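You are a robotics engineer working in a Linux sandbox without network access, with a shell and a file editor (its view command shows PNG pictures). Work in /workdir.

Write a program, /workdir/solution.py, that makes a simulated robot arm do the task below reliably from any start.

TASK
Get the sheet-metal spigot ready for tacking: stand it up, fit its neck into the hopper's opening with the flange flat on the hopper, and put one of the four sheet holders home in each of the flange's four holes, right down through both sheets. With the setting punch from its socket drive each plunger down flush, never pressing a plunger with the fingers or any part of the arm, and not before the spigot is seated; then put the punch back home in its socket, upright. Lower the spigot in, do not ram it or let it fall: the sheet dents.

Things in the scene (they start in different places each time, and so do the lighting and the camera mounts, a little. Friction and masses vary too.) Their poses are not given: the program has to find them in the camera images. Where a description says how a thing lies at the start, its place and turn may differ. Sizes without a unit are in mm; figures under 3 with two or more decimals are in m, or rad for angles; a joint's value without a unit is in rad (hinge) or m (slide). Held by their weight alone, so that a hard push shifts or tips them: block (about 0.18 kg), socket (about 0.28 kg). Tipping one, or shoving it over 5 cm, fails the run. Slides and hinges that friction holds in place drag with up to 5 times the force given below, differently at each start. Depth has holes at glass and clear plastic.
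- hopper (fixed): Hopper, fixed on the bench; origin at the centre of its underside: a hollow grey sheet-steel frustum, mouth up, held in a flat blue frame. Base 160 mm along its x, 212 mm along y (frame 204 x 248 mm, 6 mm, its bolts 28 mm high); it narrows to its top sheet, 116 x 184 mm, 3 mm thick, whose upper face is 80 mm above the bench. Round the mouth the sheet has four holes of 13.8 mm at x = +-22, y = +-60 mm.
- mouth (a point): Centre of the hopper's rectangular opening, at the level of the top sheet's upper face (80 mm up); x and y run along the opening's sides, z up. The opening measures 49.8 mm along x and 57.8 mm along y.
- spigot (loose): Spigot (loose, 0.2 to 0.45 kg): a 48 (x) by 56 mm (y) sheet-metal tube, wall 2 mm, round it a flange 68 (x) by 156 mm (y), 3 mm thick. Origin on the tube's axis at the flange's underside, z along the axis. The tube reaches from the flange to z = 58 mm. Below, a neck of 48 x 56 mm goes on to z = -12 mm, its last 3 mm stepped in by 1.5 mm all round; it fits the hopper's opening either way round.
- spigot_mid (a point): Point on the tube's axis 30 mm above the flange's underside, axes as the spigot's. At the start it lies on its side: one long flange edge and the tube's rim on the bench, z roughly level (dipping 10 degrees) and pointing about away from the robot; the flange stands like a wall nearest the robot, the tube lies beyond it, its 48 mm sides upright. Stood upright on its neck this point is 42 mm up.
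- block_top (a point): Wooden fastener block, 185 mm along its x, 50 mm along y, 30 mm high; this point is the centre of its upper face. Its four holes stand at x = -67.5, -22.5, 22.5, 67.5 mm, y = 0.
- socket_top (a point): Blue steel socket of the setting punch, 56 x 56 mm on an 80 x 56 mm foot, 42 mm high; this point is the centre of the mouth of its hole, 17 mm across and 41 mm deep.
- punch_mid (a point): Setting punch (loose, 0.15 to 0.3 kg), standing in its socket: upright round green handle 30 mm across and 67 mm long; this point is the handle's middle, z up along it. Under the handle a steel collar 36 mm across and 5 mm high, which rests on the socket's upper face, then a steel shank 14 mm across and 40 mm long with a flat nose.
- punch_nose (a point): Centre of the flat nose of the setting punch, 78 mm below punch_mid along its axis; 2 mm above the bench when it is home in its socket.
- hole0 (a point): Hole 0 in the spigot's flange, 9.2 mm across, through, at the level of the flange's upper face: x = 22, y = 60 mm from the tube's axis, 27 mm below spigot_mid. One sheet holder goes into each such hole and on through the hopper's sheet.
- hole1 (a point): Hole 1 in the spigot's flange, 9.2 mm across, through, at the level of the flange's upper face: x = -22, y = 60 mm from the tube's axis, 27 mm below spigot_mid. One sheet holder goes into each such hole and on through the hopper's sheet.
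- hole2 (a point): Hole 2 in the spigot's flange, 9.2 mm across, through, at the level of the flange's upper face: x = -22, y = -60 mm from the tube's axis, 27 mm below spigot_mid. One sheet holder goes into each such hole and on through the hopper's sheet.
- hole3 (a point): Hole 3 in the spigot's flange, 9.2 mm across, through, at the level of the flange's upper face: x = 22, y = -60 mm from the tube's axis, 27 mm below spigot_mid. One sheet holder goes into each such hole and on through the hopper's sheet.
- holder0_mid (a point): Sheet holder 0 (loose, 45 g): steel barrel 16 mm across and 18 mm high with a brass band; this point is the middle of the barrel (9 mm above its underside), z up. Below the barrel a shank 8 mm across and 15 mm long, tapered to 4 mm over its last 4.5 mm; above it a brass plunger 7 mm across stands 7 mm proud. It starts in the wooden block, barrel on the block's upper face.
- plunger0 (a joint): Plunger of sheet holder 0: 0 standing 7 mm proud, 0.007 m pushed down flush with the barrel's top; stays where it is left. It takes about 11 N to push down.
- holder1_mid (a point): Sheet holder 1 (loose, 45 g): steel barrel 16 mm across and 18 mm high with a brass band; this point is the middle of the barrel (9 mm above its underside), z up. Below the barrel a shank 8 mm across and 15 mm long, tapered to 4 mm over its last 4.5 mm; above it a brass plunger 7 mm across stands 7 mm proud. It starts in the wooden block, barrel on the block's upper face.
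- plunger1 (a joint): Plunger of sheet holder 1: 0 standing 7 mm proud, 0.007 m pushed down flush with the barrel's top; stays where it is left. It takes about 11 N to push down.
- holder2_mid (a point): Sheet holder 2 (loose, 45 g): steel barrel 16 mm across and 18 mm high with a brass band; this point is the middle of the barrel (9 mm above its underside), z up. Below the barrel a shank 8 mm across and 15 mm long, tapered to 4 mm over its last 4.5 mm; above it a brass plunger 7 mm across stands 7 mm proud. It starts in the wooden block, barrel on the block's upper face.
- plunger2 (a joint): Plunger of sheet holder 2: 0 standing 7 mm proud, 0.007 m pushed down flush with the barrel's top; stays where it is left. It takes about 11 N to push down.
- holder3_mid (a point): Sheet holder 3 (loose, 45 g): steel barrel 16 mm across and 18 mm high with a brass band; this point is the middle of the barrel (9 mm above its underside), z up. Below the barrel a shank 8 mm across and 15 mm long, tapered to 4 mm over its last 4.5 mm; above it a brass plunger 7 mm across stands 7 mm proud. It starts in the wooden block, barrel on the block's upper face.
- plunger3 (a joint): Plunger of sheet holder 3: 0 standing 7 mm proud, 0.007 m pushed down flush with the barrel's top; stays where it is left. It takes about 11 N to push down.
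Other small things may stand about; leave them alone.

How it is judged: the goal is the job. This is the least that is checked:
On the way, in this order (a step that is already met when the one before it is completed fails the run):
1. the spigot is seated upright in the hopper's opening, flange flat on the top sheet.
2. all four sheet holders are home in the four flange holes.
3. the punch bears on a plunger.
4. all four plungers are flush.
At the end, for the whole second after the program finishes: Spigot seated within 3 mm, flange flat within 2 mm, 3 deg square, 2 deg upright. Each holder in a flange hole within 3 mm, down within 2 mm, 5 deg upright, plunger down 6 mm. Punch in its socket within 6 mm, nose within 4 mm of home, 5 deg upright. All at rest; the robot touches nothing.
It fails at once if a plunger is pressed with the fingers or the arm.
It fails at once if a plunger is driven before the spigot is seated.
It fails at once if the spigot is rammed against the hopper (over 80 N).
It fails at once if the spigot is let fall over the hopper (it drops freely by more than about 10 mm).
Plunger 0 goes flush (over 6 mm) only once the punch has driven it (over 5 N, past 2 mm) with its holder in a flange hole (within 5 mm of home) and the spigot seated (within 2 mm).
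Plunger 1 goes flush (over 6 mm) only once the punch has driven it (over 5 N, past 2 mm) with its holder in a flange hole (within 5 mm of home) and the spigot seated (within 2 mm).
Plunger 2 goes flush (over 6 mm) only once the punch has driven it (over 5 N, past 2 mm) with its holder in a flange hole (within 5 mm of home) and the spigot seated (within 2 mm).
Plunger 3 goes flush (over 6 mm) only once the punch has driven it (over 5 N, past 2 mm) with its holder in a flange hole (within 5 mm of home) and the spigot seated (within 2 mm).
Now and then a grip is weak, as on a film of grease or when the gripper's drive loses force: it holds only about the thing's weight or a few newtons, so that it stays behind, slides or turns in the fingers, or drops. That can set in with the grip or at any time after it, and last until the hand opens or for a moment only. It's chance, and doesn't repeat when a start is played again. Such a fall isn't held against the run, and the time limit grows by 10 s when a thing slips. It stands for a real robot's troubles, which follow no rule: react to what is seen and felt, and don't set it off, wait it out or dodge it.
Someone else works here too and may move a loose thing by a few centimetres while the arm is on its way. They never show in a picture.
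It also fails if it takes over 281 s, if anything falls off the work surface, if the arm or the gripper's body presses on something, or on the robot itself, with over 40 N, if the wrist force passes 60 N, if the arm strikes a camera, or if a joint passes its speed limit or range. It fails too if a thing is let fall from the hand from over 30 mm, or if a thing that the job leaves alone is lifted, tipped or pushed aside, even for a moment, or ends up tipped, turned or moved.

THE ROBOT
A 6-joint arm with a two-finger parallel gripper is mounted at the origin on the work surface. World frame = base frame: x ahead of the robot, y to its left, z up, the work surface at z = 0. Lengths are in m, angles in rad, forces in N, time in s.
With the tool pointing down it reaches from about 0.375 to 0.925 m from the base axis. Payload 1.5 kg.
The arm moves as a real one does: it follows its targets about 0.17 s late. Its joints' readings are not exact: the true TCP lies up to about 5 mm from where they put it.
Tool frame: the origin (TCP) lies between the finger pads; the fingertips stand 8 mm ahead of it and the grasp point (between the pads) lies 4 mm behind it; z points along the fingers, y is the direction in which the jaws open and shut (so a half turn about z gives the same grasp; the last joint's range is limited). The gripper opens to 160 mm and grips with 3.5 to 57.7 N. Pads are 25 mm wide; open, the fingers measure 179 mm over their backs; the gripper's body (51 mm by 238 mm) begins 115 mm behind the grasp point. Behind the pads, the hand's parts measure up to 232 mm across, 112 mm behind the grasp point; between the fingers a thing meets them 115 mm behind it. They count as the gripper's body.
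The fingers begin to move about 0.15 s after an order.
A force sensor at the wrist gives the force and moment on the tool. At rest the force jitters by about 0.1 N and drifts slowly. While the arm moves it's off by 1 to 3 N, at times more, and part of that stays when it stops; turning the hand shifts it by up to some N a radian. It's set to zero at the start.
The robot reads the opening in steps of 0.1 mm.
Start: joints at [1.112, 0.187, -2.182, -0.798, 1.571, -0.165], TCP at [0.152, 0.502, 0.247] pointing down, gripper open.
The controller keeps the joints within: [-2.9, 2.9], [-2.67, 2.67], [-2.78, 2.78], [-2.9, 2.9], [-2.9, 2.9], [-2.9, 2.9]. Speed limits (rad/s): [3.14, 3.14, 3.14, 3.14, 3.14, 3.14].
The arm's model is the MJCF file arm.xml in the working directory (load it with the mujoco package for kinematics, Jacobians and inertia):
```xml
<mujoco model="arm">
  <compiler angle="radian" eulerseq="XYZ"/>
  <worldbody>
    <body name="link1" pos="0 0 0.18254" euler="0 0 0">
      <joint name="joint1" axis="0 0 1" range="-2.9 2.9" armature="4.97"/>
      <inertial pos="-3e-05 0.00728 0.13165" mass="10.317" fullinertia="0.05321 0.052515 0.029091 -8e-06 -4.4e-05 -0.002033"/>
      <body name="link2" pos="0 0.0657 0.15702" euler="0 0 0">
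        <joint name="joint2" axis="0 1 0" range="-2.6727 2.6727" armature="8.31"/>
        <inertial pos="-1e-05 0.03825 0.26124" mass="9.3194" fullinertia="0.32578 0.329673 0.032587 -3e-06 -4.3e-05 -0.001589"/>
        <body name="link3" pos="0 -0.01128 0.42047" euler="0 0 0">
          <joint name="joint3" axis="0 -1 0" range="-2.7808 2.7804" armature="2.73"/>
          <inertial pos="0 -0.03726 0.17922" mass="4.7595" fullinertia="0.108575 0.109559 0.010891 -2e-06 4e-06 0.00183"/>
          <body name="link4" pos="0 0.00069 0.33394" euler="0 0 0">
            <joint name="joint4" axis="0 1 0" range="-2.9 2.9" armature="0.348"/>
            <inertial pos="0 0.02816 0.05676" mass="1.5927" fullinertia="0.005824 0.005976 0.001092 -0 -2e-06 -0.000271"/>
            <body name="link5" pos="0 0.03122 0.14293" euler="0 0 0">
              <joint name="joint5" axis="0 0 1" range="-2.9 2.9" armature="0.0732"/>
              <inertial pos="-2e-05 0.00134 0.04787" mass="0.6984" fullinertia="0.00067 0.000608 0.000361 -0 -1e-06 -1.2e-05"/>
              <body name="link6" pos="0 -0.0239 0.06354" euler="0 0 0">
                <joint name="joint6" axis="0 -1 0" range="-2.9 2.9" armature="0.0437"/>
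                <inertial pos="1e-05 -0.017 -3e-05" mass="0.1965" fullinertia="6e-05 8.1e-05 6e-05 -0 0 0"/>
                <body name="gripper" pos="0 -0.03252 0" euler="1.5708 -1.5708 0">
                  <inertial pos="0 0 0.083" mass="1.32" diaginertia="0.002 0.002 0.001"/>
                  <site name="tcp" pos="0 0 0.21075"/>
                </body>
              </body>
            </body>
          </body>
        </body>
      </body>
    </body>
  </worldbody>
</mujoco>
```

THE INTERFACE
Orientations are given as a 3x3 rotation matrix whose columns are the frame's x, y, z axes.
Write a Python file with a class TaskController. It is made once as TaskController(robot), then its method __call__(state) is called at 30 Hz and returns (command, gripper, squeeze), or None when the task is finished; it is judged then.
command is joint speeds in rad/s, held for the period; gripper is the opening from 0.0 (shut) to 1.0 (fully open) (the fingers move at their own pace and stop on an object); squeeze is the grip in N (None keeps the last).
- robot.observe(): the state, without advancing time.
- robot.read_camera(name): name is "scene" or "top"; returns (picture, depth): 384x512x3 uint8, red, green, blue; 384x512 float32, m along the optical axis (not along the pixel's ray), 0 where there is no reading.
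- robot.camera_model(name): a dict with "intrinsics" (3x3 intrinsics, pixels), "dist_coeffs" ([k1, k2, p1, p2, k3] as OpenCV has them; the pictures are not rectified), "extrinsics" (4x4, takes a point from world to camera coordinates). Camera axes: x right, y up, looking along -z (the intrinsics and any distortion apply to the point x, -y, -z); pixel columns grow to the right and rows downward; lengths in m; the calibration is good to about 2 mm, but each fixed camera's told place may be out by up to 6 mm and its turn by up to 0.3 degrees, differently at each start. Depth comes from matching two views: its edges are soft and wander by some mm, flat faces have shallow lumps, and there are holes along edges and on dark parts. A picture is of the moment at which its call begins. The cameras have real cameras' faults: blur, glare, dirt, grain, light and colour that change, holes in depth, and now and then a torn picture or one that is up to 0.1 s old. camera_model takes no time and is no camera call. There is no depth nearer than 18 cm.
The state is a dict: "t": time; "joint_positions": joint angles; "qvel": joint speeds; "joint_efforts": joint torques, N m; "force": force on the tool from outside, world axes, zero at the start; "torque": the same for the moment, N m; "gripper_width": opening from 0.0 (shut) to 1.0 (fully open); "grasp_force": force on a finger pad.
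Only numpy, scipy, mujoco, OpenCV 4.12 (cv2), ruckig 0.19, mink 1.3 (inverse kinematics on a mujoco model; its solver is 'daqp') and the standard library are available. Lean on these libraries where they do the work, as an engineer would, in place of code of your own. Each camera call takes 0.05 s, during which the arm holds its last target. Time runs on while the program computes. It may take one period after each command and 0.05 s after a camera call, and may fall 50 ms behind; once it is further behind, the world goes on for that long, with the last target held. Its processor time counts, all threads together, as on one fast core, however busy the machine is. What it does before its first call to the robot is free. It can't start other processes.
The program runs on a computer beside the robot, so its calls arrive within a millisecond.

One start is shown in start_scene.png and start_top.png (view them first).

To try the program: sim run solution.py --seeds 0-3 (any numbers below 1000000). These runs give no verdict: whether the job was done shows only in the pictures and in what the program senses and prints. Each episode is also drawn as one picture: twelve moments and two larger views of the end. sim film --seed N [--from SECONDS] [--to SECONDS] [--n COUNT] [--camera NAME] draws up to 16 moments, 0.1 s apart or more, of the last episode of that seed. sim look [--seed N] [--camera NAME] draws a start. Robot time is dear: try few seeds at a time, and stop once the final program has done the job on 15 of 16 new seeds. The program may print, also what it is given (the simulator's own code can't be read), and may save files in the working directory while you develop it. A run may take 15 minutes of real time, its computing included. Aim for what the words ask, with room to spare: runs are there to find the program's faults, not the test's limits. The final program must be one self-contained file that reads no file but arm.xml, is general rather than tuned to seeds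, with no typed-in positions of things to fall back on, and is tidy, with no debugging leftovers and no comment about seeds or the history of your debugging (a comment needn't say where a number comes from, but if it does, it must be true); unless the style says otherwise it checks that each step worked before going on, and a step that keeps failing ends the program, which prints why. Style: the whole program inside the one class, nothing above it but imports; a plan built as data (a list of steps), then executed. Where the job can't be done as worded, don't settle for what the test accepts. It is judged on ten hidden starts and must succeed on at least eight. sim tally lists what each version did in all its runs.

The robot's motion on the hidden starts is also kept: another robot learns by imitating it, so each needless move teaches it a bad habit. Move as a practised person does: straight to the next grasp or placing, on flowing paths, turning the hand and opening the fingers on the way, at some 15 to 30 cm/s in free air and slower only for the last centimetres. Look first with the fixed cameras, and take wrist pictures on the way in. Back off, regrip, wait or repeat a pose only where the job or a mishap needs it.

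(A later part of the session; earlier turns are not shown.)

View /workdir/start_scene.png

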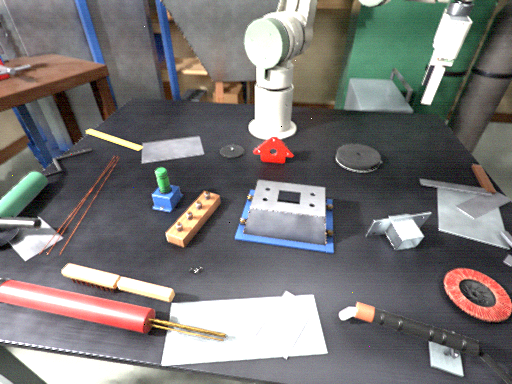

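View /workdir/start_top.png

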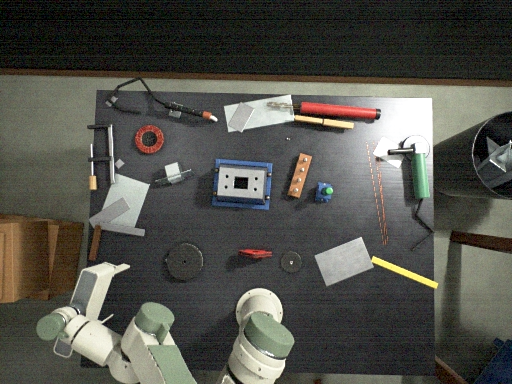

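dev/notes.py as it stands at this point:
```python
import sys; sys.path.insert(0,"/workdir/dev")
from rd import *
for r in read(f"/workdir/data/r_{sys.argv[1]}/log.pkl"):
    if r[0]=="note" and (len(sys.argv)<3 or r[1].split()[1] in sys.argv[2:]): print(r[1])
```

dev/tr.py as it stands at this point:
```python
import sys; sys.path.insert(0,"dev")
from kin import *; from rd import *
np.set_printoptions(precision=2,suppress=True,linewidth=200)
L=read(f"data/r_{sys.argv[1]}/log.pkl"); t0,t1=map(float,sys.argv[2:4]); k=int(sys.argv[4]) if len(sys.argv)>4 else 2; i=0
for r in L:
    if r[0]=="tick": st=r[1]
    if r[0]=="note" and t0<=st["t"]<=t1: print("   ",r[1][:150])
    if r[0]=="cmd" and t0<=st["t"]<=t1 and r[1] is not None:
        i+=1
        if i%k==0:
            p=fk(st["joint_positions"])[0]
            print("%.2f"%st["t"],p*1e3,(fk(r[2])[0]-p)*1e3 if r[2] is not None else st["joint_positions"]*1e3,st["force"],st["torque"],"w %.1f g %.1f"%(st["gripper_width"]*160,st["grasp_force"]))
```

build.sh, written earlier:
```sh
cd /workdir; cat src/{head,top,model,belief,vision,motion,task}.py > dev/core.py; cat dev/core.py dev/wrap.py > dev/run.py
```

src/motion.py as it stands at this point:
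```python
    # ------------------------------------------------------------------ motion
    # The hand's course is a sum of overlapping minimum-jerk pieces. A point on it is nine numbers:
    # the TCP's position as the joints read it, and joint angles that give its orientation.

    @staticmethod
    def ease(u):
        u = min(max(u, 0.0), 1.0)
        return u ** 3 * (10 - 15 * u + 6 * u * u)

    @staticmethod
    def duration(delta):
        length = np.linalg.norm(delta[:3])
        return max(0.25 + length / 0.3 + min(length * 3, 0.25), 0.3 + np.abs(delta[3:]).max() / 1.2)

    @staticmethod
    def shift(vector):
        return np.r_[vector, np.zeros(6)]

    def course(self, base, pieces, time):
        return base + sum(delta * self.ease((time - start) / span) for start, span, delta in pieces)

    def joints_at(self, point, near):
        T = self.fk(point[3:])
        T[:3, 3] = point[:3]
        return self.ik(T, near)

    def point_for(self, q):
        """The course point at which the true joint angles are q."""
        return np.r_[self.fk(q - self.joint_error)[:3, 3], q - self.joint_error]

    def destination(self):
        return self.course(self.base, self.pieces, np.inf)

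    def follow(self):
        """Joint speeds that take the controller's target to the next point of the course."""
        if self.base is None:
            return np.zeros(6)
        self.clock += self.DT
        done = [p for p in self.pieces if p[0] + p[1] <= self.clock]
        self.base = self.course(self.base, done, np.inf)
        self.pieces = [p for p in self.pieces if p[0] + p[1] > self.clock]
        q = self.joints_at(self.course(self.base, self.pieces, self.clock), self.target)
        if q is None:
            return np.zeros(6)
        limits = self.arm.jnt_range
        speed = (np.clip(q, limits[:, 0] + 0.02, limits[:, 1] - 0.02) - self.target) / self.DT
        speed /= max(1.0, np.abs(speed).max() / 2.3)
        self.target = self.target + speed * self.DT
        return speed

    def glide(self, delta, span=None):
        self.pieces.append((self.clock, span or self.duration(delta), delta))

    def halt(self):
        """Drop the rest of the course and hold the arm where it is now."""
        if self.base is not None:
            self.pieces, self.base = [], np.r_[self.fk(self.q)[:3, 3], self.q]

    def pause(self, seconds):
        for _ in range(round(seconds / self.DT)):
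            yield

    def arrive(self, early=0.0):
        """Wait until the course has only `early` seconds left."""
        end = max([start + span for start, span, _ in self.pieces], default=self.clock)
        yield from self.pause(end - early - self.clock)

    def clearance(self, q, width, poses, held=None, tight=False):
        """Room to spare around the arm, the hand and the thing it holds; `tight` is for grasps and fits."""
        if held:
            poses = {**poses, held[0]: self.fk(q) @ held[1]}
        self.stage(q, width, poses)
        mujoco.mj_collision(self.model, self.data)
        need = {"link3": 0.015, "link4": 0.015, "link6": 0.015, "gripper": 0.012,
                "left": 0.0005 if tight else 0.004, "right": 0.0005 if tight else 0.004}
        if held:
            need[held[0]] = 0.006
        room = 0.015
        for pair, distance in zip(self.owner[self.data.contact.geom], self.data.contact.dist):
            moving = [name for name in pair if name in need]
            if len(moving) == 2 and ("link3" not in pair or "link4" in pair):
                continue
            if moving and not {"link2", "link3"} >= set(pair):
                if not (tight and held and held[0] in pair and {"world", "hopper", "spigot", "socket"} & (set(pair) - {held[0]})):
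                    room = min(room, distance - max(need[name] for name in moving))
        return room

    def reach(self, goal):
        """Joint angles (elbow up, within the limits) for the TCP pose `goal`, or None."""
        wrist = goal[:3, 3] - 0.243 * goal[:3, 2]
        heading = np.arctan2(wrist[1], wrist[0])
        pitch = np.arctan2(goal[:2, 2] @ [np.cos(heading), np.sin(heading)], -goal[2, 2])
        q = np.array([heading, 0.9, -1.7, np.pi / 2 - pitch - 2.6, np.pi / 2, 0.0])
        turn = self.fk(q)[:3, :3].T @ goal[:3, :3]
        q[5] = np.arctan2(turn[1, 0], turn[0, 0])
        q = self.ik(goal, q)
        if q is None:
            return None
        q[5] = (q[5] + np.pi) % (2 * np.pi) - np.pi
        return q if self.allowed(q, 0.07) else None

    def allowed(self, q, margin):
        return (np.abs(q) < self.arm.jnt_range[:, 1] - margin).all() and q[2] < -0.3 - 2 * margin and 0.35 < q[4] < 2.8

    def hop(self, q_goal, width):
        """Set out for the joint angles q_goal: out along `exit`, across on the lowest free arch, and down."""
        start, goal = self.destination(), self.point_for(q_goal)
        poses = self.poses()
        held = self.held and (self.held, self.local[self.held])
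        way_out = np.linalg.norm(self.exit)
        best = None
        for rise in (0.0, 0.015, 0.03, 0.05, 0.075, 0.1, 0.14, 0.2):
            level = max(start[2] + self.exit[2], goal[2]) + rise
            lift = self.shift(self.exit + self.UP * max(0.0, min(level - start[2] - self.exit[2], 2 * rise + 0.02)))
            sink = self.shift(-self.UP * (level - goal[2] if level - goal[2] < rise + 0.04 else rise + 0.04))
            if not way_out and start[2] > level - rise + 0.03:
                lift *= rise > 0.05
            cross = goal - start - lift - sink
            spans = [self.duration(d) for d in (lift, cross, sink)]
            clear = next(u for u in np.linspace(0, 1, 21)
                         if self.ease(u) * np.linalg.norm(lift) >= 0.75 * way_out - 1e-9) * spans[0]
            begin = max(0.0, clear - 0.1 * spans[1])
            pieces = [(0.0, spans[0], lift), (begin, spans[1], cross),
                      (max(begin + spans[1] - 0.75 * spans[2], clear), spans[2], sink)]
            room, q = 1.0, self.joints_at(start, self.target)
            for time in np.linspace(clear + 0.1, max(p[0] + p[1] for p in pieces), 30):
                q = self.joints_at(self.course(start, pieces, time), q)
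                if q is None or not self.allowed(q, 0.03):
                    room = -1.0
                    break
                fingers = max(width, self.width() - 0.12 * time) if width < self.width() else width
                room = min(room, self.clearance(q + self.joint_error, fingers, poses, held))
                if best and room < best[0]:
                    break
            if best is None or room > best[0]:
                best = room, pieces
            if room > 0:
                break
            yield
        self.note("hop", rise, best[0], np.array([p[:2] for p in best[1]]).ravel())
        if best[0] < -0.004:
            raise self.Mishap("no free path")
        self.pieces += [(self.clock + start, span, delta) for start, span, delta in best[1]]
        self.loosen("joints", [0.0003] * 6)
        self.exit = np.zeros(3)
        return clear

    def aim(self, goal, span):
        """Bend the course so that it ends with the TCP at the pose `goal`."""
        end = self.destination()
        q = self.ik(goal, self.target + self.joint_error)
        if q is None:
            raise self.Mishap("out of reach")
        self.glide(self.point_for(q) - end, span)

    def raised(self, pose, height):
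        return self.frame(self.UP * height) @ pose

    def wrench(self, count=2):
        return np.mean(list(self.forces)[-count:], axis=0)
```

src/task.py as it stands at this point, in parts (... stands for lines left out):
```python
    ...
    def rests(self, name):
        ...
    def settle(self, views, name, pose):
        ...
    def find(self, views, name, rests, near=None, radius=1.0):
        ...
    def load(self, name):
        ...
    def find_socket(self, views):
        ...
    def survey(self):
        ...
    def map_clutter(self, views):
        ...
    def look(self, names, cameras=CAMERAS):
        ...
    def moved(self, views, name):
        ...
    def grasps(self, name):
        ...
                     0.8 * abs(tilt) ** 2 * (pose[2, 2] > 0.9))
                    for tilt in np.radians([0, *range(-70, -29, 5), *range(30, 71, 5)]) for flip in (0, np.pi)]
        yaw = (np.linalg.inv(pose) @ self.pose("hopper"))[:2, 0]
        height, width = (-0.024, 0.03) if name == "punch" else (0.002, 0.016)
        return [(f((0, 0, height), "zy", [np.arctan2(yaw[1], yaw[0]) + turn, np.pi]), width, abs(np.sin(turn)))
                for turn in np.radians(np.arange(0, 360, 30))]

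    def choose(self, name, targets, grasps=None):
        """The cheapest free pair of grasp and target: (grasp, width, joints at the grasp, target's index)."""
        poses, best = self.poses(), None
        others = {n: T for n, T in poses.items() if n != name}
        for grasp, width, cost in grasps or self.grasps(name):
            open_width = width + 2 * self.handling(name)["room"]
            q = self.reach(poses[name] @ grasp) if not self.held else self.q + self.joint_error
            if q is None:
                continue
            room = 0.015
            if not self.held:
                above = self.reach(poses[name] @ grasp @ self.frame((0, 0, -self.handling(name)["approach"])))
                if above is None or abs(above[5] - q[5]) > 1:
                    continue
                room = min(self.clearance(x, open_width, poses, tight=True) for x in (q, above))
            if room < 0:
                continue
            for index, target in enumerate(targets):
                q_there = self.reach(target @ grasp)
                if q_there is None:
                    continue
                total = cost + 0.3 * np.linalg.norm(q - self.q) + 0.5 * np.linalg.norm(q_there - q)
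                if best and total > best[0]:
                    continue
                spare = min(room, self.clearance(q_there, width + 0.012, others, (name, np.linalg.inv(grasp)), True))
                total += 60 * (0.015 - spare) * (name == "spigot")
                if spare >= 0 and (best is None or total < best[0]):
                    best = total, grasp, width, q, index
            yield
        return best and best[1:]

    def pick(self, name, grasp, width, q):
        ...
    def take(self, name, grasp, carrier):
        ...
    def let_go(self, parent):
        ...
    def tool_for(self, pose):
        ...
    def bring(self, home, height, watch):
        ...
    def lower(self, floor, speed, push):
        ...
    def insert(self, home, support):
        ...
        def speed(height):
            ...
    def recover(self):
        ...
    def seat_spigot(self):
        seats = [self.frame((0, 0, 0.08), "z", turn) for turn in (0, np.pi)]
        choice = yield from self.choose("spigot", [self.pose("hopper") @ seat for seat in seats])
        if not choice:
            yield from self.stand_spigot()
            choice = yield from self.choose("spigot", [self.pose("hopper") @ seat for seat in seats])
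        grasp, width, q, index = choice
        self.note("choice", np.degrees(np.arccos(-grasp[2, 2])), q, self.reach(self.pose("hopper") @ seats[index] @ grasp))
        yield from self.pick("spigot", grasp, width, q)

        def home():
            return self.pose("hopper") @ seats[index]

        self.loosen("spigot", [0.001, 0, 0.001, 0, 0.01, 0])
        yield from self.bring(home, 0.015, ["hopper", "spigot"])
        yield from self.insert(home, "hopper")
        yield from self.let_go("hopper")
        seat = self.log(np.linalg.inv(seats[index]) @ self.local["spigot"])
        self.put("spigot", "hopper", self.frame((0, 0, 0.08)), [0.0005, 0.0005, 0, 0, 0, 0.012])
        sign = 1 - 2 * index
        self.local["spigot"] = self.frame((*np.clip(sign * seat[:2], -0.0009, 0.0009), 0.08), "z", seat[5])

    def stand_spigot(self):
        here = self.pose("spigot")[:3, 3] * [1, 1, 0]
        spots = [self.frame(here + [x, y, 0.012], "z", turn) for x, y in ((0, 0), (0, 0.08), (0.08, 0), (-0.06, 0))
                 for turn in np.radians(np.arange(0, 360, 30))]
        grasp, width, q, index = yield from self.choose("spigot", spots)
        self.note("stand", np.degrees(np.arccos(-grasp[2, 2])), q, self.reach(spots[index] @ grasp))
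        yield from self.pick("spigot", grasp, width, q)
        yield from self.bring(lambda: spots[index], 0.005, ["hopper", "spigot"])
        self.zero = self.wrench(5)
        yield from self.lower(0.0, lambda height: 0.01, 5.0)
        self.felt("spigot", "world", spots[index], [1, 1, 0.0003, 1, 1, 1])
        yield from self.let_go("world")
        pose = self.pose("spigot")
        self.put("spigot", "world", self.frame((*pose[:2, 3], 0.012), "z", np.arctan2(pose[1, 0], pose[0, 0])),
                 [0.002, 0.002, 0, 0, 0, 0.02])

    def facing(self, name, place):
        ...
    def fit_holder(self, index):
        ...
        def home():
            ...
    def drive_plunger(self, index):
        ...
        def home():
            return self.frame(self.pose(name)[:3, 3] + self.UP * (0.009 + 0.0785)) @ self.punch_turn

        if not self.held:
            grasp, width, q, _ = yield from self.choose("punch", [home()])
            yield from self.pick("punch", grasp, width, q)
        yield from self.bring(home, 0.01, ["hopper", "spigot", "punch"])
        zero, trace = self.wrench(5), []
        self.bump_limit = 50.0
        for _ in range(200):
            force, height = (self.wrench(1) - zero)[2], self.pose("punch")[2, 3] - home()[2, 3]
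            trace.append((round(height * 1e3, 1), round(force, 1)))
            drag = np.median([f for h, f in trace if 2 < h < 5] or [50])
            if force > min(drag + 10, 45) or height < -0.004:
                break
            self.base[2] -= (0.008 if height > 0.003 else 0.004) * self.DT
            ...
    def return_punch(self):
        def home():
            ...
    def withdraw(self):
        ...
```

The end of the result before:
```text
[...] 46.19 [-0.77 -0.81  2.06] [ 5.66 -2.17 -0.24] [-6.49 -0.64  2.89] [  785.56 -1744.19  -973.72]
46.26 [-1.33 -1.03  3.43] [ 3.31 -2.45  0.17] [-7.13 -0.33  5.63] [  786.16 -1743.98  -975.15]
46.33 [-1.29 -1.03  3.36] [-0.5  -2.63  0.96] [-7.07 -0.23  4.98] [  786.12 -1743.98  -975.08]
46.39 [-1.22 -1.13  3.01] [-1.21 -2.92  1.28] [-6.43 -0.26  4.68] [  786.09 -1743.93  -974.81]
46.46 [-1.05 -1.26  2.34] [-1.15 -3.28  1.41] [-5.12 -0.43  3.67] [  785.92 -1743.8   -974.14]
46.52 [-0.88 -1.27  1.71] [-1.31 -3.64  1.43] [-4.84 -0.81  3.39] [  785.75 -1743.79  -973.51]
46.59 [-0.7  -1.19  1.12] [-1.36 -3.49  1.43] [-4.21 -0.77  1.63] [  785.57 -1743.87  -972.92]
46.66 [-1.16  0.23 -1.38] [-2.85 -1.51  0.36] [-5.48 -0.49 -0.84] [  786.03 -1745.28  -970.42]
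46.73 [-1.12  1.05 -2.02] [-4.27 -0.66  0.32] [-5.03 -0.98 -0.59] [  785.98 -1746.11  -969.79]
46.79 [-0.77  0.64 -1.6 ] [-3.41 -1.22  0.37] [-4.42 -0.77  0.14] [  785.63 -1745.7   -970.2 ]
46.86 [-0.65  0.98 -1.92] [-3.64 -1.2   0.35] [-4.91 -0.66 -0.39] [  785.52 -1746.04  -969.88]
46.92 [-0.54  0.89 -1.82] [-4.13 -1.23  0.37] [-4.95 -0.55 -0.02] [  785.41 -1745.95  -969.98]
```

```bash
cd /workdir && python - <<'E'
s=open("src/motion.py").read()
a=s.index("        room = 0.015\n"); b=s.index("    def reach(")
s=s[:a]+'''        room = 0.015
        for pair, distance in zip(self.owner[self.data.contact.geom], self.data.contact.dist):
            moving = [name for name in pair if name in need]
            own = len(moving) == 2 and ("link3" not in pair or "link4" in pair) or set(pair) == {"link2", "link3"}
            resting = tight and held and set(pair) == {held[0], held[2]}
            if moving and not own and not resting:
                room = min(room, distance - max(need[name] for name in moving))
        return room

'''+s[b:]
s=s.replace("need[held[0]] = 0.006","need[held[0]] = 0.006 if not tight or held[2] == \"world\" else -1.0")
s=s.replace('''            resting = tight and held and set(pair) == {held[0], held[2]}
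''','''            resting = tight and held and set(pair) == {held[0], "world"}
''')
open("src/motion.py","w").write(s)
s=open("src/task.py").read()
s=s.replace("def choose(self, name, targets, grasps=None):","def choose(self, name, targets, support, grasps=None):").replace("(name, np.linalg.inv(grasp)), True)","(name, np.linalg.inv(grasp), support), True)")
s=s.replace("for seat in seats])",'for seat in seats], "hopper")').replace('"spigot", spots)','"spigot", spots, "world")').replace("[home()])",'[home()], "spigot")')
s=s.replace('''            self.base[2] -= (0.008 if''','''            side = (self.wrench(2) - zero)[:2]
            self.base[:2] += 0.0004 * (side - np.clip(side, -0.7, 0.7)) * self.DT
            self.base[2] -= (0.008 if''')
open("src/task.py","w").write(s)
E
bash dev/build.sh && time sim run dev/run.py --seeds 0; id=$(ls -t data | grep r_ | head -1 | cut -c3-); python dev/notes.py $id
```

```text
seed 0: ran (92.31 s, 1.16 s of it while the program computed)
  peaks (forces smoothed over 0.04 s; joint_speed as a share of its limit): {'wrist_N': 20.25, 'joint_speed': 0.6}
  printed:
    id 4fcbf
    Done in 91.0 s.
seed 0 drawn, picture: /workdir/pics/film_11_0.png
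1 run
0.47 find hopper 0.25237375
0.63 find spigot 0.12494686
0.80 find block 0.24660555
0.97 find punch 0.11323266
1.89 stand 65.000 [ 0.42  0.84 -1.6  -0.28  1.75  0.27] [ 0.84  1.   -1.69 -0.54  0.53  2.23]
1.89 hop 0.000 0.015 [0.   0.3  0.   1.79 1.41 0.5 ]
3.86 moved spigot 0.056878407 0.02071424
5.26 grip spigot 55.766 49.989
5.26 offset spigot [ 0.2  -0.14 -1.47  1.6   1.13 -0.86]
5.39 hop 0.030 0.002 [0.   0.64 0.06 1.94 1.67 0.44]
7.86 aim [ 0.9  -0.1  -0.05]
10.89 choice 0.000 [ 0.46  0.82 -2.04 -1.29  1.57  1.5 ] [-0.03  0.6  -2.19 -1.22  1.57  0.26]
10.89 hop 0.000 0.015 [0.   0.65 0.3  1.17 1.24 0.3 ]
12.49 moved spigot 0.15586159 0.060173787
13.89 grip spigot 55.766 49.971
13.89 offset spigot [ 0.21 -0.38 -0.53  0.87  0.34  0.32]
13.93 hop 0.015 0.009 [0.   0.72 0.14 1.46 1.34 0.35]
16.02 aim [-0.39  0.73  0.4 ]
18.78 insert spigot [ 0.96  0.52 -0.22  2.03 -1.99 -0.4 ] [-0.19  0.09  4.84  0.31  0.12  0.03]
19.35 hop 0.000 0.011 [0.   0.63 0.2  2.05 1.88 0.5 ]
21.78 moved block 0.3088497 0.22540763
22.97 grip holder3 14.770 15.000
22.97 offset holder3 [ 0.37  0.52 -0.65 -1.32  0.99 -0.11]
23.12 hop 0.050 0.010 [0.   0.97 0.07 2.24 1.88 0.57]
25.93 aim [-0.33 -0.13 -0.06]
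28.76 insert holder3 [-0.91 -0.5   0.2  -1.4   2.24  0.07] [-0.5   0.24  4.37 -0.01  0.14 -0.02]
29.43 hop 0.050 0.002 [0.   0.8  0.13 2.27 1.81 0.8 ]
32.09 moved block 0.27842334 0.22356497
33.27 grip holder2 14.770 15.000
33.27 offset holder2 [ 0.28  0.72 -0.67 -1.18  1.04  0.52]
33.38 hop 0.050 0.010 [0.   0.97 0.06 2.28 1.91 0.57]
36.26 aim [-0.18  0.11 -0.11]
39.09 insert holder2 [-1.15 -0.32  0.19 -1.    2.76 -0.11] [-0.51 -0.18  4.82 -0.09  0.15 -0.01]
39.83 hop 0.050 0.002 [0.   0.8  0.13 2.31 1.84 0.8 ]
42.59 moved block 0.2787758 0.24278645
43.81 grip holder1 14.770 15.000
43.81 offset holder1 [ 0.32  0.52 -0.65 -0.95  1.04  0.1 ]
43.89 hop 0.015 0.003 [0.   0.74 0.1  1.91 1.76 0.34]
46.41 aim [-0.02 -0.11 -0.08]
49.27 insert holder1 [-1.   -0.35 -0.03 -1.11  2.42  0.05] [-0.38 -0.08  4.51  0.05  0.14  0.  ]
49.84 hop 0.000 0.010 [0.   0.5  0.13 1.96 1.71 0.5 ]
52.11 moved block 0.3135227 0.26385063
53.33 grip holder0 14.770 15.000
53.33 offset holder0 [ 0.49  0.53 -0.78 -1.17  1.23 -0.32]
53.39 hop 0.030 0.011 [0.   0.86 0.1  1.98 1.75 0.44]
55.99 aim [-0.04 -0.11 -0.12]
58.89 insert holder0 [-1.08 -0.31 -0.27 -0.96  2.79  0.1 ] [-1.13  0.34  4.94  0.02  0.22  0.01]
59.46 hop 0.000 0.000 [0.   0.55 0.23 0.98 0.98 0.3 ]
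60.79 moved socket 0.25146794 0.07243845
62.21 grip punch 28.987 54.998
62.21 offset punch [ 0.83  0.29 -0.89 -0.67  2.16 -0.05]
62.39 hop 0.030 0.006 [0.   0.94 0.24 1.38 1.29 0.44]
64.51 aim [-0.01  0.21 -0.02]
67.78 press 12.0:-0.1 11.1:0.0 10.5:0.1 10.0:0.2 9.5:0.0 8.9:0.5 8.3:0.0 7.8:0.1 7.2:0.5 6.7:2.8 6.7:3.8 6.7:5.7 6.6:8.9 6.6:11.6 6.5:12.4 6.1:12.4 5.5:12.5 5.0:11.9 4.5:12.2 4.0:12.6 3.4:12.4 2.9:12.5 2.4:12.4 1.9:12.3 1.5:12.3 1.2:12.1 1.0:12.3 0.7:12.1 0.4:12.2 0.2:12.3 -0.0:12.3 -0.3:12.6 -0.3:14.2 -0.3:15.0 -0.3:15.8 -0.4:16.6 -0.4:17.7 -0.4:18.5 -0.4:19.3 -0.4:20.2 -0.5:20.7 -0.5:21.8
68.28 hop 0.000 0.010 [0.   0.42 0.14 0.5  0.42 0.3 ]
69.40 aim [ 0.22 -0.11 -0.02]
72.80 press 12.1:0.4 11.1:0.1 10.5:0.0 10.0:-0.1 9.5:0.3 8.9:0.3 8.3:0.1 7.8:0.3 7.2:0.0 6.8:2.8 6.7:3.8 6.7:5.4 6.7:8.2 6.6:11.1 6.6:12.2 6.4:12.5 5.8:12.4 5.3:12.3 4.7:12.3 4.2:12.4 3.6:12.4 3.1:12.2 2.5:12.4 2.0:12.4 1.6:12.6 1.2:12.3 1.0:12.3 0.7:12.3 0.5:12.3 0.2:12.1 -0.0:12.3 -0.2:13.3 -0.2:14.3 -0.3:14.7 -0.3:15.6 -0.3:16.3 -0.3:17.0 -0.3:17.6 -0.4:18.1 -0.4:19.5 -0.4:20.1 -0.4:21.2 -0.4:21.7 -0.4:22.2
73.53 hop 0.030 0.001 [0.   0.61 0.09 0.91 0.67 0.44]
75.04 aim [ 0.03 -0.46 -0.02]
78.31 press 12.1:-0.1 11.1:0.4 10.5:0.3 10.0:0.3 9.5:0.6 8.9:0.6 8.3:0.1 7.8:-0.0 7.2:0.3 6.7:2.1 6.7:3.4 6.6:5.4 6.6:8.4 6.5:11.5 6.4:12.2 5.9:11.9 5.3:12.1 4.7:12.2 4.2:11.9 3.7:12.1 3.1:11.8 2.6:12.0 2.0:11.7 1.7:11.7 1.3:11.5 1.0:11.8 0.8:12.0 0.5:12.2 0.3:11.9 0.0:11.8 -0.2:12.0 -0.4:12.9 -0.4:14.1 -0.4:14.9 -0.4:15.7 -0.4:16.3 -0.4:17.2 -0.5:18.5 -0.5:19.1 -0.5:19.8 -0.5:20.7 -0.5:21.4
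78.81 hop 0.000 0.010 [0.   0.42 0.13 0.55 0.46 0.3 ]
79.91 aim [-0.16 -0.25 -0.21]
83.08 press 12.0:0.1 11.0:0.0 10.5:-0.0 10.0:0.2 9.4:0.1 8.9:0.2 8.3:0.3 7.7:0.3 7.2:-0.2 6.7:2.3 6.7:4.0 6.7:5.9 6.6:9.3 6.5:12.2 6.3:12.4 5.8:12.2 5.2:12.4 4.7:12.4 4.2:12.4 3.6:12.7 3.1:12.6 2.6:12.4 2.0:12.1 1.6:12.4 1.3:12.2 1.0:11.9 0.7:12.2 0.5:12.2 0.2:12.2 -0.0:12.3 -0.3:12.4 -0.3:14.1 -0.3:14.9 -0.4:15.9 -0.4:17.0 -0.4:17.6 -0.4:18.4 -0.4:19.6 -0.4:20.6 -0.5:21.4 -0.5:22.5
83.61 hop 0.015 0.010 [0.   0.42 0.09 0.98 0.62 0.6 ]
85.17 aim [ 0.02  0.18 -0.02]
86.61 insert punch [-1.01  0.35 39.34  0.71  2.61 -0.  ] [-0.74  0.41  6.15  0.09  0.19 -0.01]
89.74 insert punch [ 1.71 -1.19 -0.31  0.57  2.73 -0.09] [-0.41  0.35  5.27  0.08  0.15 -0.01]

real	2m13.731s
user	0m0.030s
sys	0m0.013s
```

```bash
cd /workdir && python dev/replay.py 4fcbf 1 92 | grep fit | sed 's/array//g' | cut -c1-260;  python dev/replay.py 4fcbf 60 86 3 >/dev/null; python dev/tr.py 4fcbf 61.7 63.3 2
```

View /workdir/out/a.png

```text
1.23 fit {'hopper': ([0.04, 0.5 , 0.  ]), 'spigot': ([-2.58, -1.79, -0.  ]), 'block': ([-0.99, -1.73,  0.  ]), 'socket': ([-0.01,  0.04,  0.  ]), 'punch': ([-0.  ,  0.04,  0.  ]), 'gripper': ([ 0.18, -1.9 , -3.06])} je [-1.88  3.76 -2.1   1.25 -0.12  0.97] len
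4.03 fit {'gripper': ([ 1.85,  0.6 , -2.52]), 'hopper': ([-0.48,  0.72,  0.  ]), 'spigot': ([-0.24,  0.75,  0.  ])} je [-2.59  3.63 -0.96  1.41  0.29  0.46] lens [ 0.91 -1.14  4.13  1.78 10.59 -5.47] qv 0.13
5.19 fit {'gripper': ([-0.21, -0.08,  0.31]), 'hopper': ([-0.23,  0.11,  0.  ])} je [-2.72  2.65 -0.65  2.38  0.44  0.18] lens [ 1.37 -1.27  4.68  1.73 10.02  0.66] qv 0.01
7.86 fit {'gripper': ([-0.38, -0.47, -3.28]), 'hopper': ([ 0.23, -0.09, -0.  ]), 'spigot': ([-1.  , -0.08, -2.32])} je [-2.59  3.76 -0.56  2.71  1.05  0.17] lens [ 1.66 -1.21  4.36  1.88  6.28 -9.43] qv 0.07
12.66 fit {'gripper': ([-0.79,  2.25, -2.99]), 'hopper': ([-0.07, -0.19, -0.  ]), 'spigot': ([-0.39,  0.34,  0.  ])} je [-2.74  1.67 -2.34  4.99  0.04 -0.1 ] lens [  1.64  -1.32   4.23   1.32 -14.01  -7.42] qv 0.17
13.82 fit {'gripper': ([-0.14, -0.05, -0.18]), 'hopper': ([-0.  , -0.05, -0.  ])} je [-2.75  1.55 -2.67  4.79  0.08  0.15] lens [  1.91  -1.32   4.4    1.28 -11.37  -6.5 ] qv 0.01
16.02 fit {'gripper': ([ 1.25, -0.54, -1.95]), 'hopper': ([ 0.3 ,  0.04, -0.  ]), 'spigot': ([ 1.69, -0.83, -2.51])} je [-3.2   1.62 -2.46  4.49 -0.21 -0.26] lens [  2.09  -1.21   4.19   1.31  20.76 -14.31] qv 0.09
21.87 fit {'gripper': ([ 0.21, -0.44, -3.66]), 'hopper': ([ 0.1 ,  0.01, -0.  ]), 'block': ([0.18, 0.2 , 0.  ])} je [-3.52  1.56 -2.47  4.24 -0.35 -0.27] lens [  2.18  -1.08   4.01   1.31  38.72 -18.9 ] qv 0.22
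22.93 fit {'gripper': ([ 0.07, -0.22,  0.15]), 'hopper': ([-0.03, -0.01,  0.  ])} je [-3.43  1.48 -2.7   3.86 -0.69 -0.33] lens [  2.32  -1.33   4.05   1.22  38.79 -19.07] qv 0.01
25.93 fit {'gripper': ([ 0.23,  0.38, -2.23]), 'hopper': ([-0.02,  0.02, -0.  ]), 'spigot': ([-0.44, -0.11,  0.  ])} je [-3.49  1.37 -2.79  3.86 -0.84 -0.62] lens [  2.44  -1.4    3.96   1.16  68.98 -20.89] qv 0.09
32.17 fit {'gripper': ([ 0.59, -0.75, -2.4 ]), 'hopper': ([-0.01, -0.01, -0.  ]), 'block': ([0.28, 0.31, 0.  ])} je [-3.56  1.35 -3.13  3.69 -0.84 -0.56] lens [  2.7   -1.39   3.95   1.06  88.22 -20.92] qv 0.18
33.24 fit {'gripper': ([ 0.1 , -0.19,  0.13]), 'hopper': ([ 0.  , -0.01,  0.  ])} je [-3.53  1.24 -3.23  3.45 -1.03 -0.6 ] lens [  2.81  -1.59   3.99   1.02  88.01 -21.52] qv 0.01
36.26 fit {'gripper': ([ 0.28,  0.12, -2.09]), 'hopper': ([-0.07, -0.  ,  0.  ]), 'spigot': ([-0.12, -0.08,  0.  ])} je [-3.8   1.02 -3.29  3.42 -1.12 -0.83] lens [  2.84  -1.62   3.88   0.92 100.14 -23.96] qv 0.09
42.67 fit {'gripper': ([ 0.53, -0.85, -2.21]), 'hopper': ([-0.03, -0.  ,  0.  ]), 'block': ([ 0.17, -0.  ,  0.  ])} je [-3.84  0.98 -3.56  3.35 -1.04 -0.68] lens [  2.96  -1.63   3.86   0.84 112.58 -23.98] qv 0.16
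43.77 fit {'gripper': ([ 0.07, -0.16,  0.07]), 'hopper': ([ 0.02, -0.01, -0.  ])} je [-3.86  0.92 -3.61  3.23 -1.14 -0.88] lens [  3.12  -1.8    3.98   0.82 113.37 -23.75] qv 0.01
46.41 fit {'gripper': ([ 0.23,  0.34, -2.05]), 'hopper': ([-0.04, -0.01,  0.  ]), 'spigot': ([-0.03, -0.18,  0.  ])} je [-3.97  0.87 -3.66  3.13 -1.35 -0.89] lens [  3.15  -1.9    3.92   0.69 119.52 -22.67] qv 0.08
52.19 fit {'gripper': ([ 0.76, -1.09, -2.6 ]), 'hopper': ([-0.03, -0.01, -0.  ]), 'block': ([0.29, 0.31, 0.  ])} je [-4.04  0.8  -3.83  3.18 -1.34 -0.95] lens [  3.29  -1.9    3.95   0.65 122.63 -22.58] qv 0.15
53.29 fit {'gripper': ([ 0.09, -0.06,  0.03]), 'hopper': ([0.02, 0.01, 0.  ])} je [-3.96  0.77 -3.83  3.05 -1.45 -1.18] lens [  3.35  -2.05   4.03   0.62 123.18 -22.57] qv 0.01
55.99 fit {'gripper': ([ 0.36,  0.3 , -2.2 ]), 'hopper': ([-0.03, -0.  , -0.  ]), 'spigot': ([-0.05, -0.11,  0.  ])} je [-4.04  0.55 -3.85  2.93 -1.68 -1.25] lens [  3.32  -2.19   3.94   0.53 155.8  -23.17] qv 0.11
60.88 fit {'gripper': ([-0.05, -0.55, -1.39]), 'hopper': ([-0., -0.,  0.]), 'socket': ([ 0.09, -0.04,  0.  ]), 'punch': ([ 0.08, -0.05,  0.  ])} je [-4.11  0.5  -3.86  2.64 -1.77 -1.11] lens [  3.34  -2.19   3.88   0.5  153.96 -23.08] qv 0.05
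62.17 fit {'gripper': ([-0.01, -0.12,  0.02]), 'hopper': ([-0.01,  0.  , -0.  ])} je [-4.12  0.4  -3.94  2.45 -1.92 -1.1 ] lens [  3.39  -2.32   3.89   0.42 152.63 -22.27] qv 0.01
64.51 fit {'gripper': ([ 1.19,  0.57, -1.34]), 'hopper': ([-0.03, -0.01, -0.  ]), 'spigot': ([-0.05, -0.05,  0.  ]), 'punch': ([ 0.92,  0.57, -1.32])} je [-4.34  0.48 -3.97  2.37 -1.93 -1.28] lens [  3.39  -2.39   3.88   0.39 155.75 -28.7 ] qv 0.11
69.40 fit {'gripper': ([ 0.28, -0.22, -2.6 ]), 'hopper': ([0.  , 0.01, 0.  ]), 'spigot': ([ 0.06, -0.02,  0.  ]), 'punch': ([ 0.24, -0.18, -2.57])} je [-4.22  0.58 -3.96  2.39 -1.93 -1.44] lens [  3.38  -2.4    3.82   0.37 148.21 -26.79] qv 0.03
75.04 fit {'gripper': ([-0.19, -0.06, -2.73]), 'hopper': ([-0.03, -0.01,  0.  ]), 'spigot': ([-0.03, -0.06,  0.  ]), 'punch': ([-0.18,  0.27, -2.74])} je [-4.18  0.6  -4.02  2.32 -2.03 -1.39] lens [  3.35  -2.49   3.77   0.28 143.77 -25.67] qv 0.10
79.91 fit {'gripper': ([-0.96,  0.29, -3.14]), 'hopper': ([-0., -0., -0.]), 'spigot': ([-0.01, -0.05,  0.  ]), 'punch': ([-0.88,  0.44, -3.15])} je [-4.1   0.59 -3.73  2.18 -2.11 -1.42] lens [  3.38  -2.59   3.8    0.24 153.82 -18.54] qv 0.06
85.17 fit {'gripper': ([-0.41,  0.09, -2.95]), 'hopper': ([-0.04, -0.01,  0.  ]), 'socket': ([-0.37,  0.45,  0.  ]), 'punch': ([-0.65,  0.35, -2.97])} je [-4.06  0.53 -3.99  2.13 -2.36 -1.46] lens [  3.36  -2.73   3.76   0.13 171.19 -15.82] qv 0.11
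61.74 [ 506.4  -122.55   62.61] [ 0.12 -0.14 -4.35] [ 6.14 -8.64 -0.93] [-0.3  -0.18 -0.09] w 54.0 g 0.0
61.81 [ 506.52 -122.65   60.2 ] [ 0.01 -0.04 -1.98] [ 5.73 -8.62 -0.49] [-0.31 -0.17 -0.09] w 54.0 g 0.0
61.88 [ 506.71 -122.78   59.14] [-0.19  0.09 -0.92] [ 6.04 -8.24 -0.15] [-0.31 -0.21 -0.09] w 54.0 g 0.0
61.94 [ 507.01 -122.93   58.97] [-0.49  0.23 -0.75] [ 5.94 -8.38  0.1 ] [-0.3  -0.18 -0.09] w 54.0 g 0.0
62.01 [ 507.21 -123.04   59.07] [-0.68  0.34 -0.85] [ 6.17 -8.16  0.07] [-0.32 -0.16 -0.1 ] w 49.6 g 0.0
62.17 [ 507.19 -123.1    59.02] [-0.66  0.41 -0.8 ] [ 5.43 -8.3   1.34] [-0.25 -0.09 -0.08] w 29.0 g 55.0
    62.21 grip punch 28.987 54.998
    62.21 offset punch [ 0.83  0.29 -0.89 -0.67  2.16 -0.05]
62.30 [ 507.24 -123.09   58.98] [-0.72  0.4  -0.76] [ 6.01 -8.45  1.57] [-0.3  -0.19 -0.08] w 29.3 g 32.1
    62.39 hop 0.030 0.006 [0.   0.94 0.24 1.38 1.29 0.44]
62.48 [ 507.05 -123.05   58.61] [-0.52  0.35  0.03] [ 5.79 -8.42  1.5 ] [-0.28 -0.15 -0.09] w 29.4 g 18.0
62.54 [ 507.06 -123.06   58.58] [-0.54  0.37  2.65] [ 5.72 -8.51  1.46] [-0.3  -0.21 -0.1 ] w 29.4 g 18.0
62.61 [ 507.01 -123.02   58.59] [-0.51  0.33  8.63] [ 6.67 -8.55  0.91] [-0.37 -0.35 -0.09] w 29.4 g 18.0
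62.67 [ 505.63 -122.58   58.74] [ 0.9  -0.09 18.25] [ 6.27 -8.53 -3.29] [-0.39 -0.27 -0.1 ] w 29.1 g 55.3
62.74 [ 503.97 -121.8    61.23] [ 2.72 -0.13 29.06] [ 6.04 -8.84 -5.05] [-0.3  -0.23 -0.09] w 29.0 g 55.0
62.81 [ 504.   -121.89   68.48] [ 3.27  2.67 37.94] [ 6.53 -8.55 -4.3 ] [-0.35 -0.2  -0.09] w 29.0 g 55.0
62.88 [ 503.94 -121.83   78.95] [ 4.53  8.12 45.31] [ 6.14 -8.81 -4.17] [-0.36 -0.24 -0.1 ] w 29.0 g 55.0
62.94 [ 503.66 -120.9    92.2 ] [ 6.7  15.99 50.32] [ 5.93 -9.59 -3.98] [-0.62 -0.19 -0.11] w 29.0 g 55.0
63.01 [ 504.62 -117.37  108.2 ] [ 8.37 24.7  51.63] [ 4.88 -9.04 -3.89] [-0.35 -0.2  -0.08] w 29.0 g 55.0
63.08 [ 506.59 -111.26  125.92] [ 9.75 34.12 49.04] [ 4.58 -8.52 -2.7 ] [-0.41 -0.18 -0.1 ] w 29.0 g 55.0
63.14 [ 509.29 -102.03  143.86] [11.02 43.32 43.12] [ 5.49 -9.33 -2.08] [-0.45 -0.16 -0.08] w 29.0 g 55.0
63.21 [512.62 -89.44 160.71] [12.17 51.48 34.77] [ 5.5  -9.36 -2.78] [-0.44 -0.17 -0.1 ] w 29.0 g 55.0
63.27 [516.44 -73.72 175.23] [13.17 58.13 25.43] [  5.95 -10.35  -2.27] [-0.43 -0.17 -0.1 ] w 29.0 g 55.0
```

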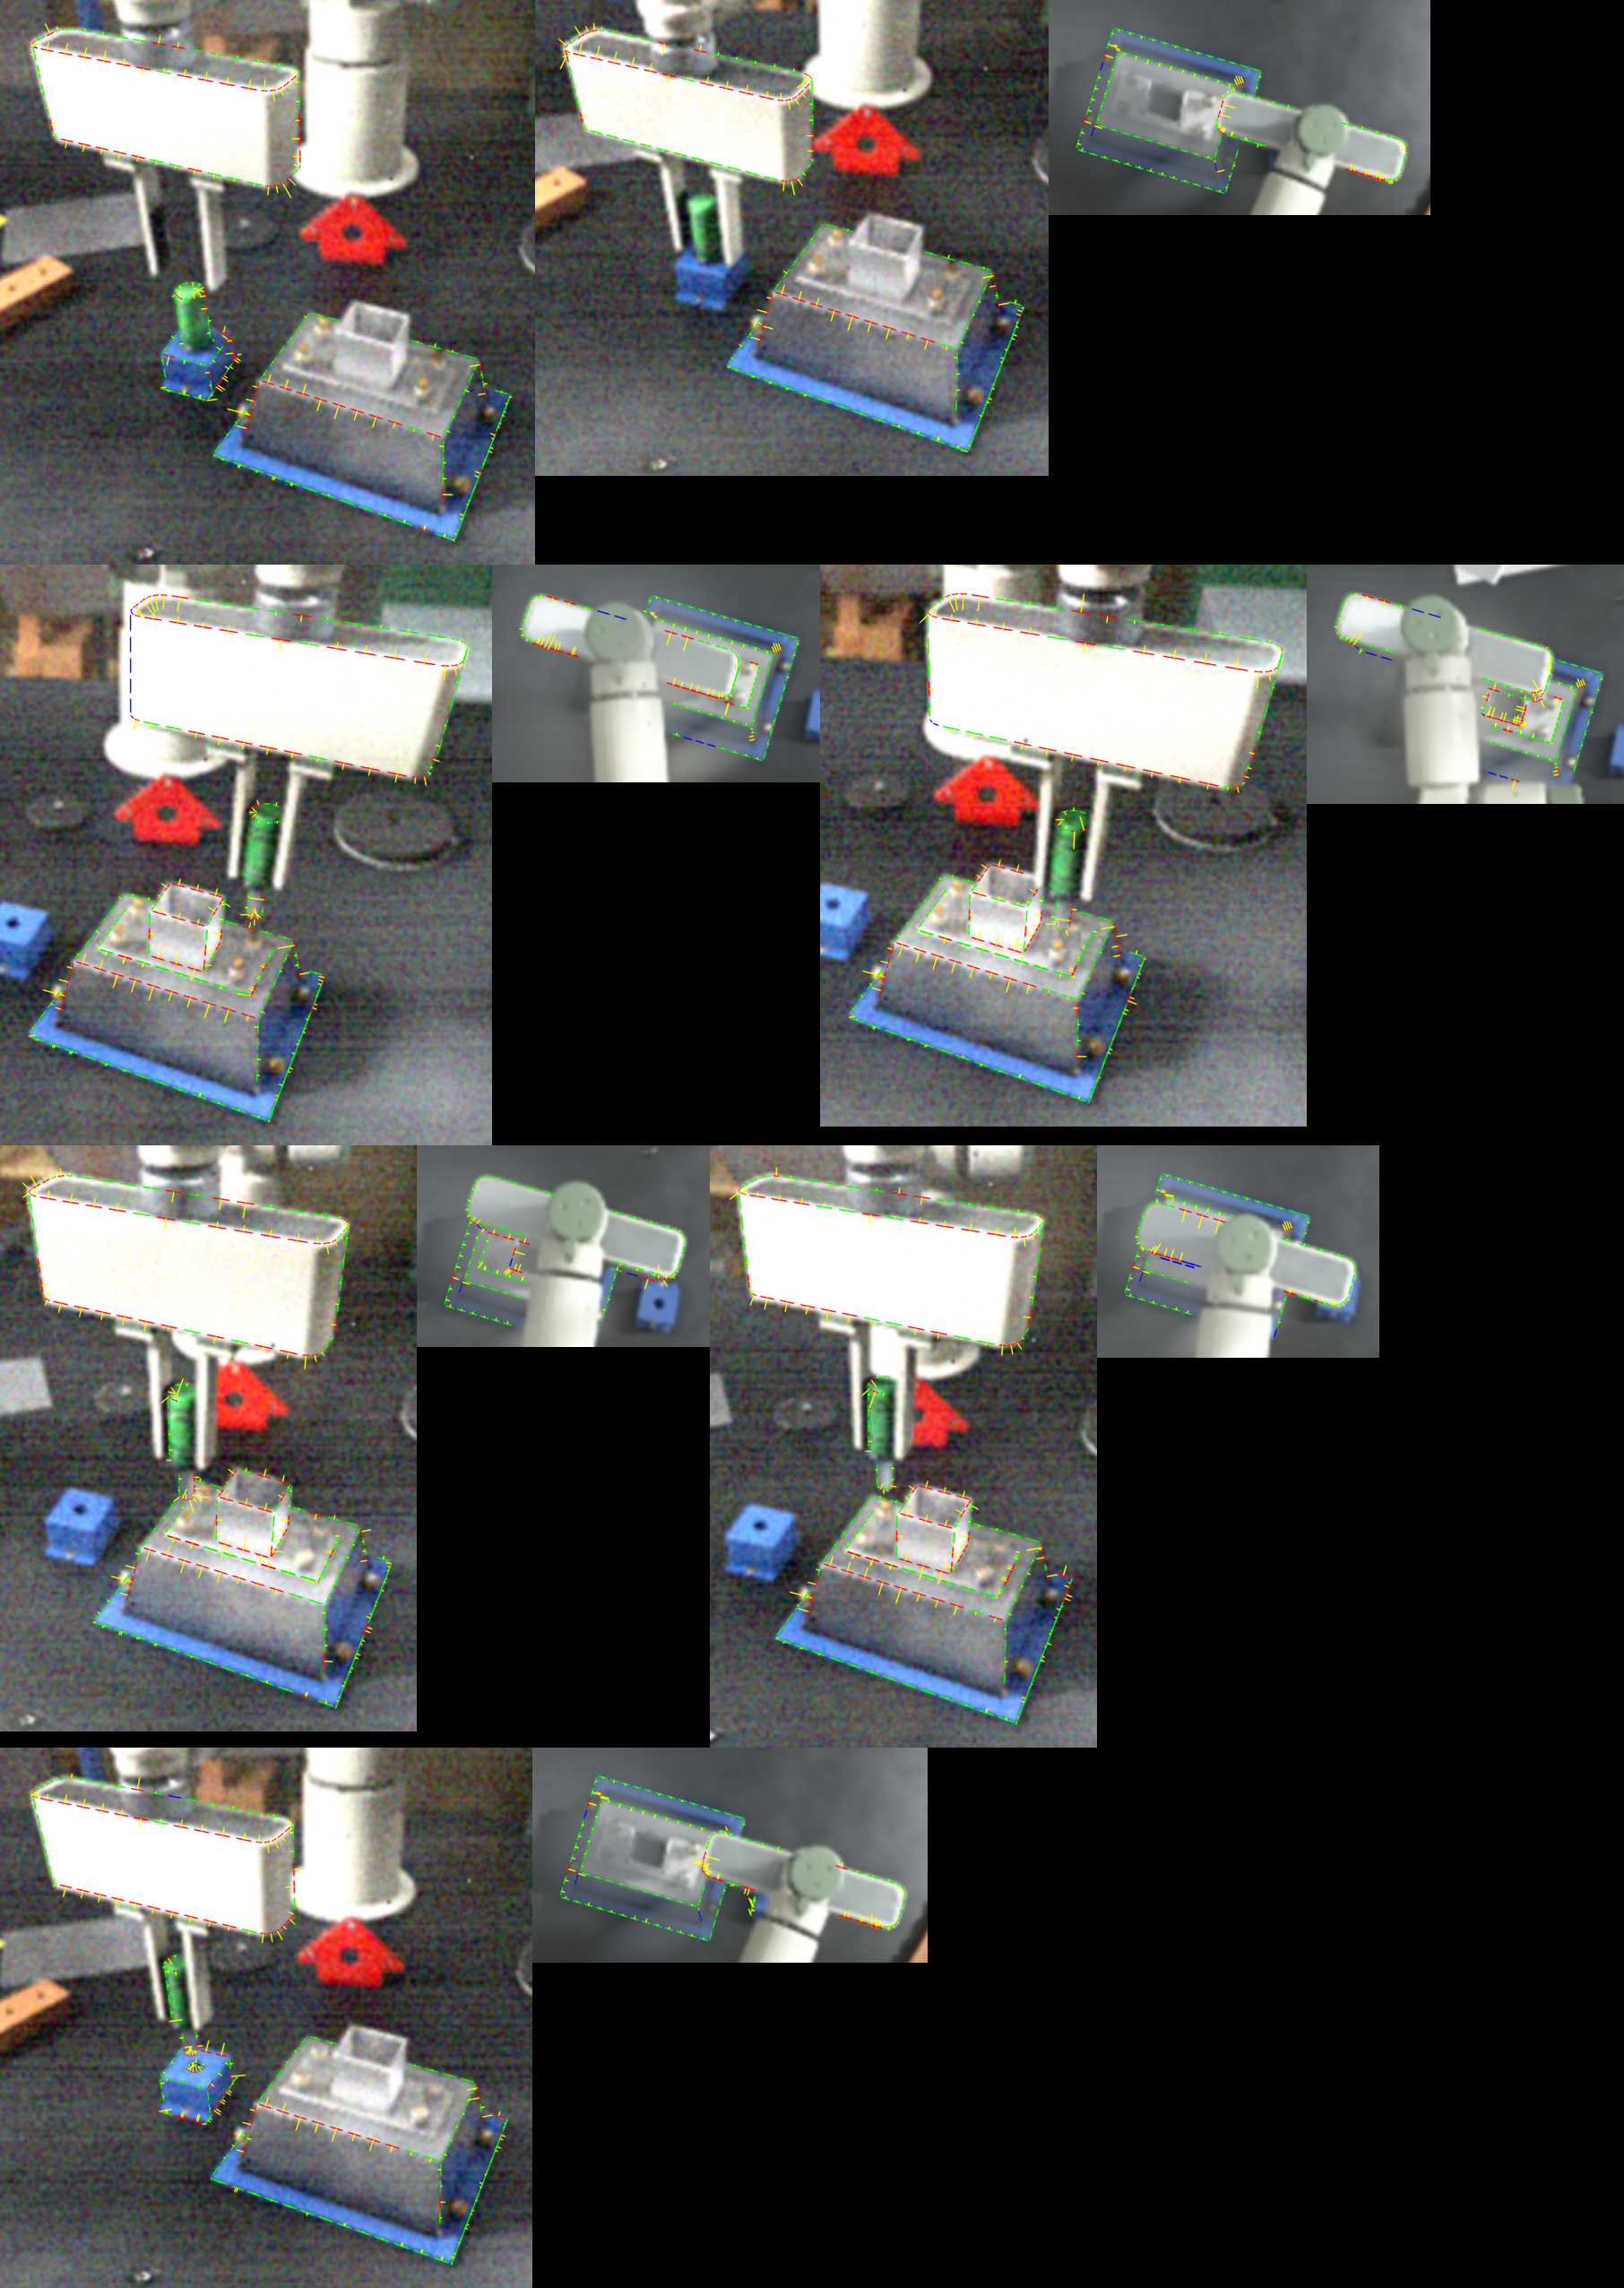

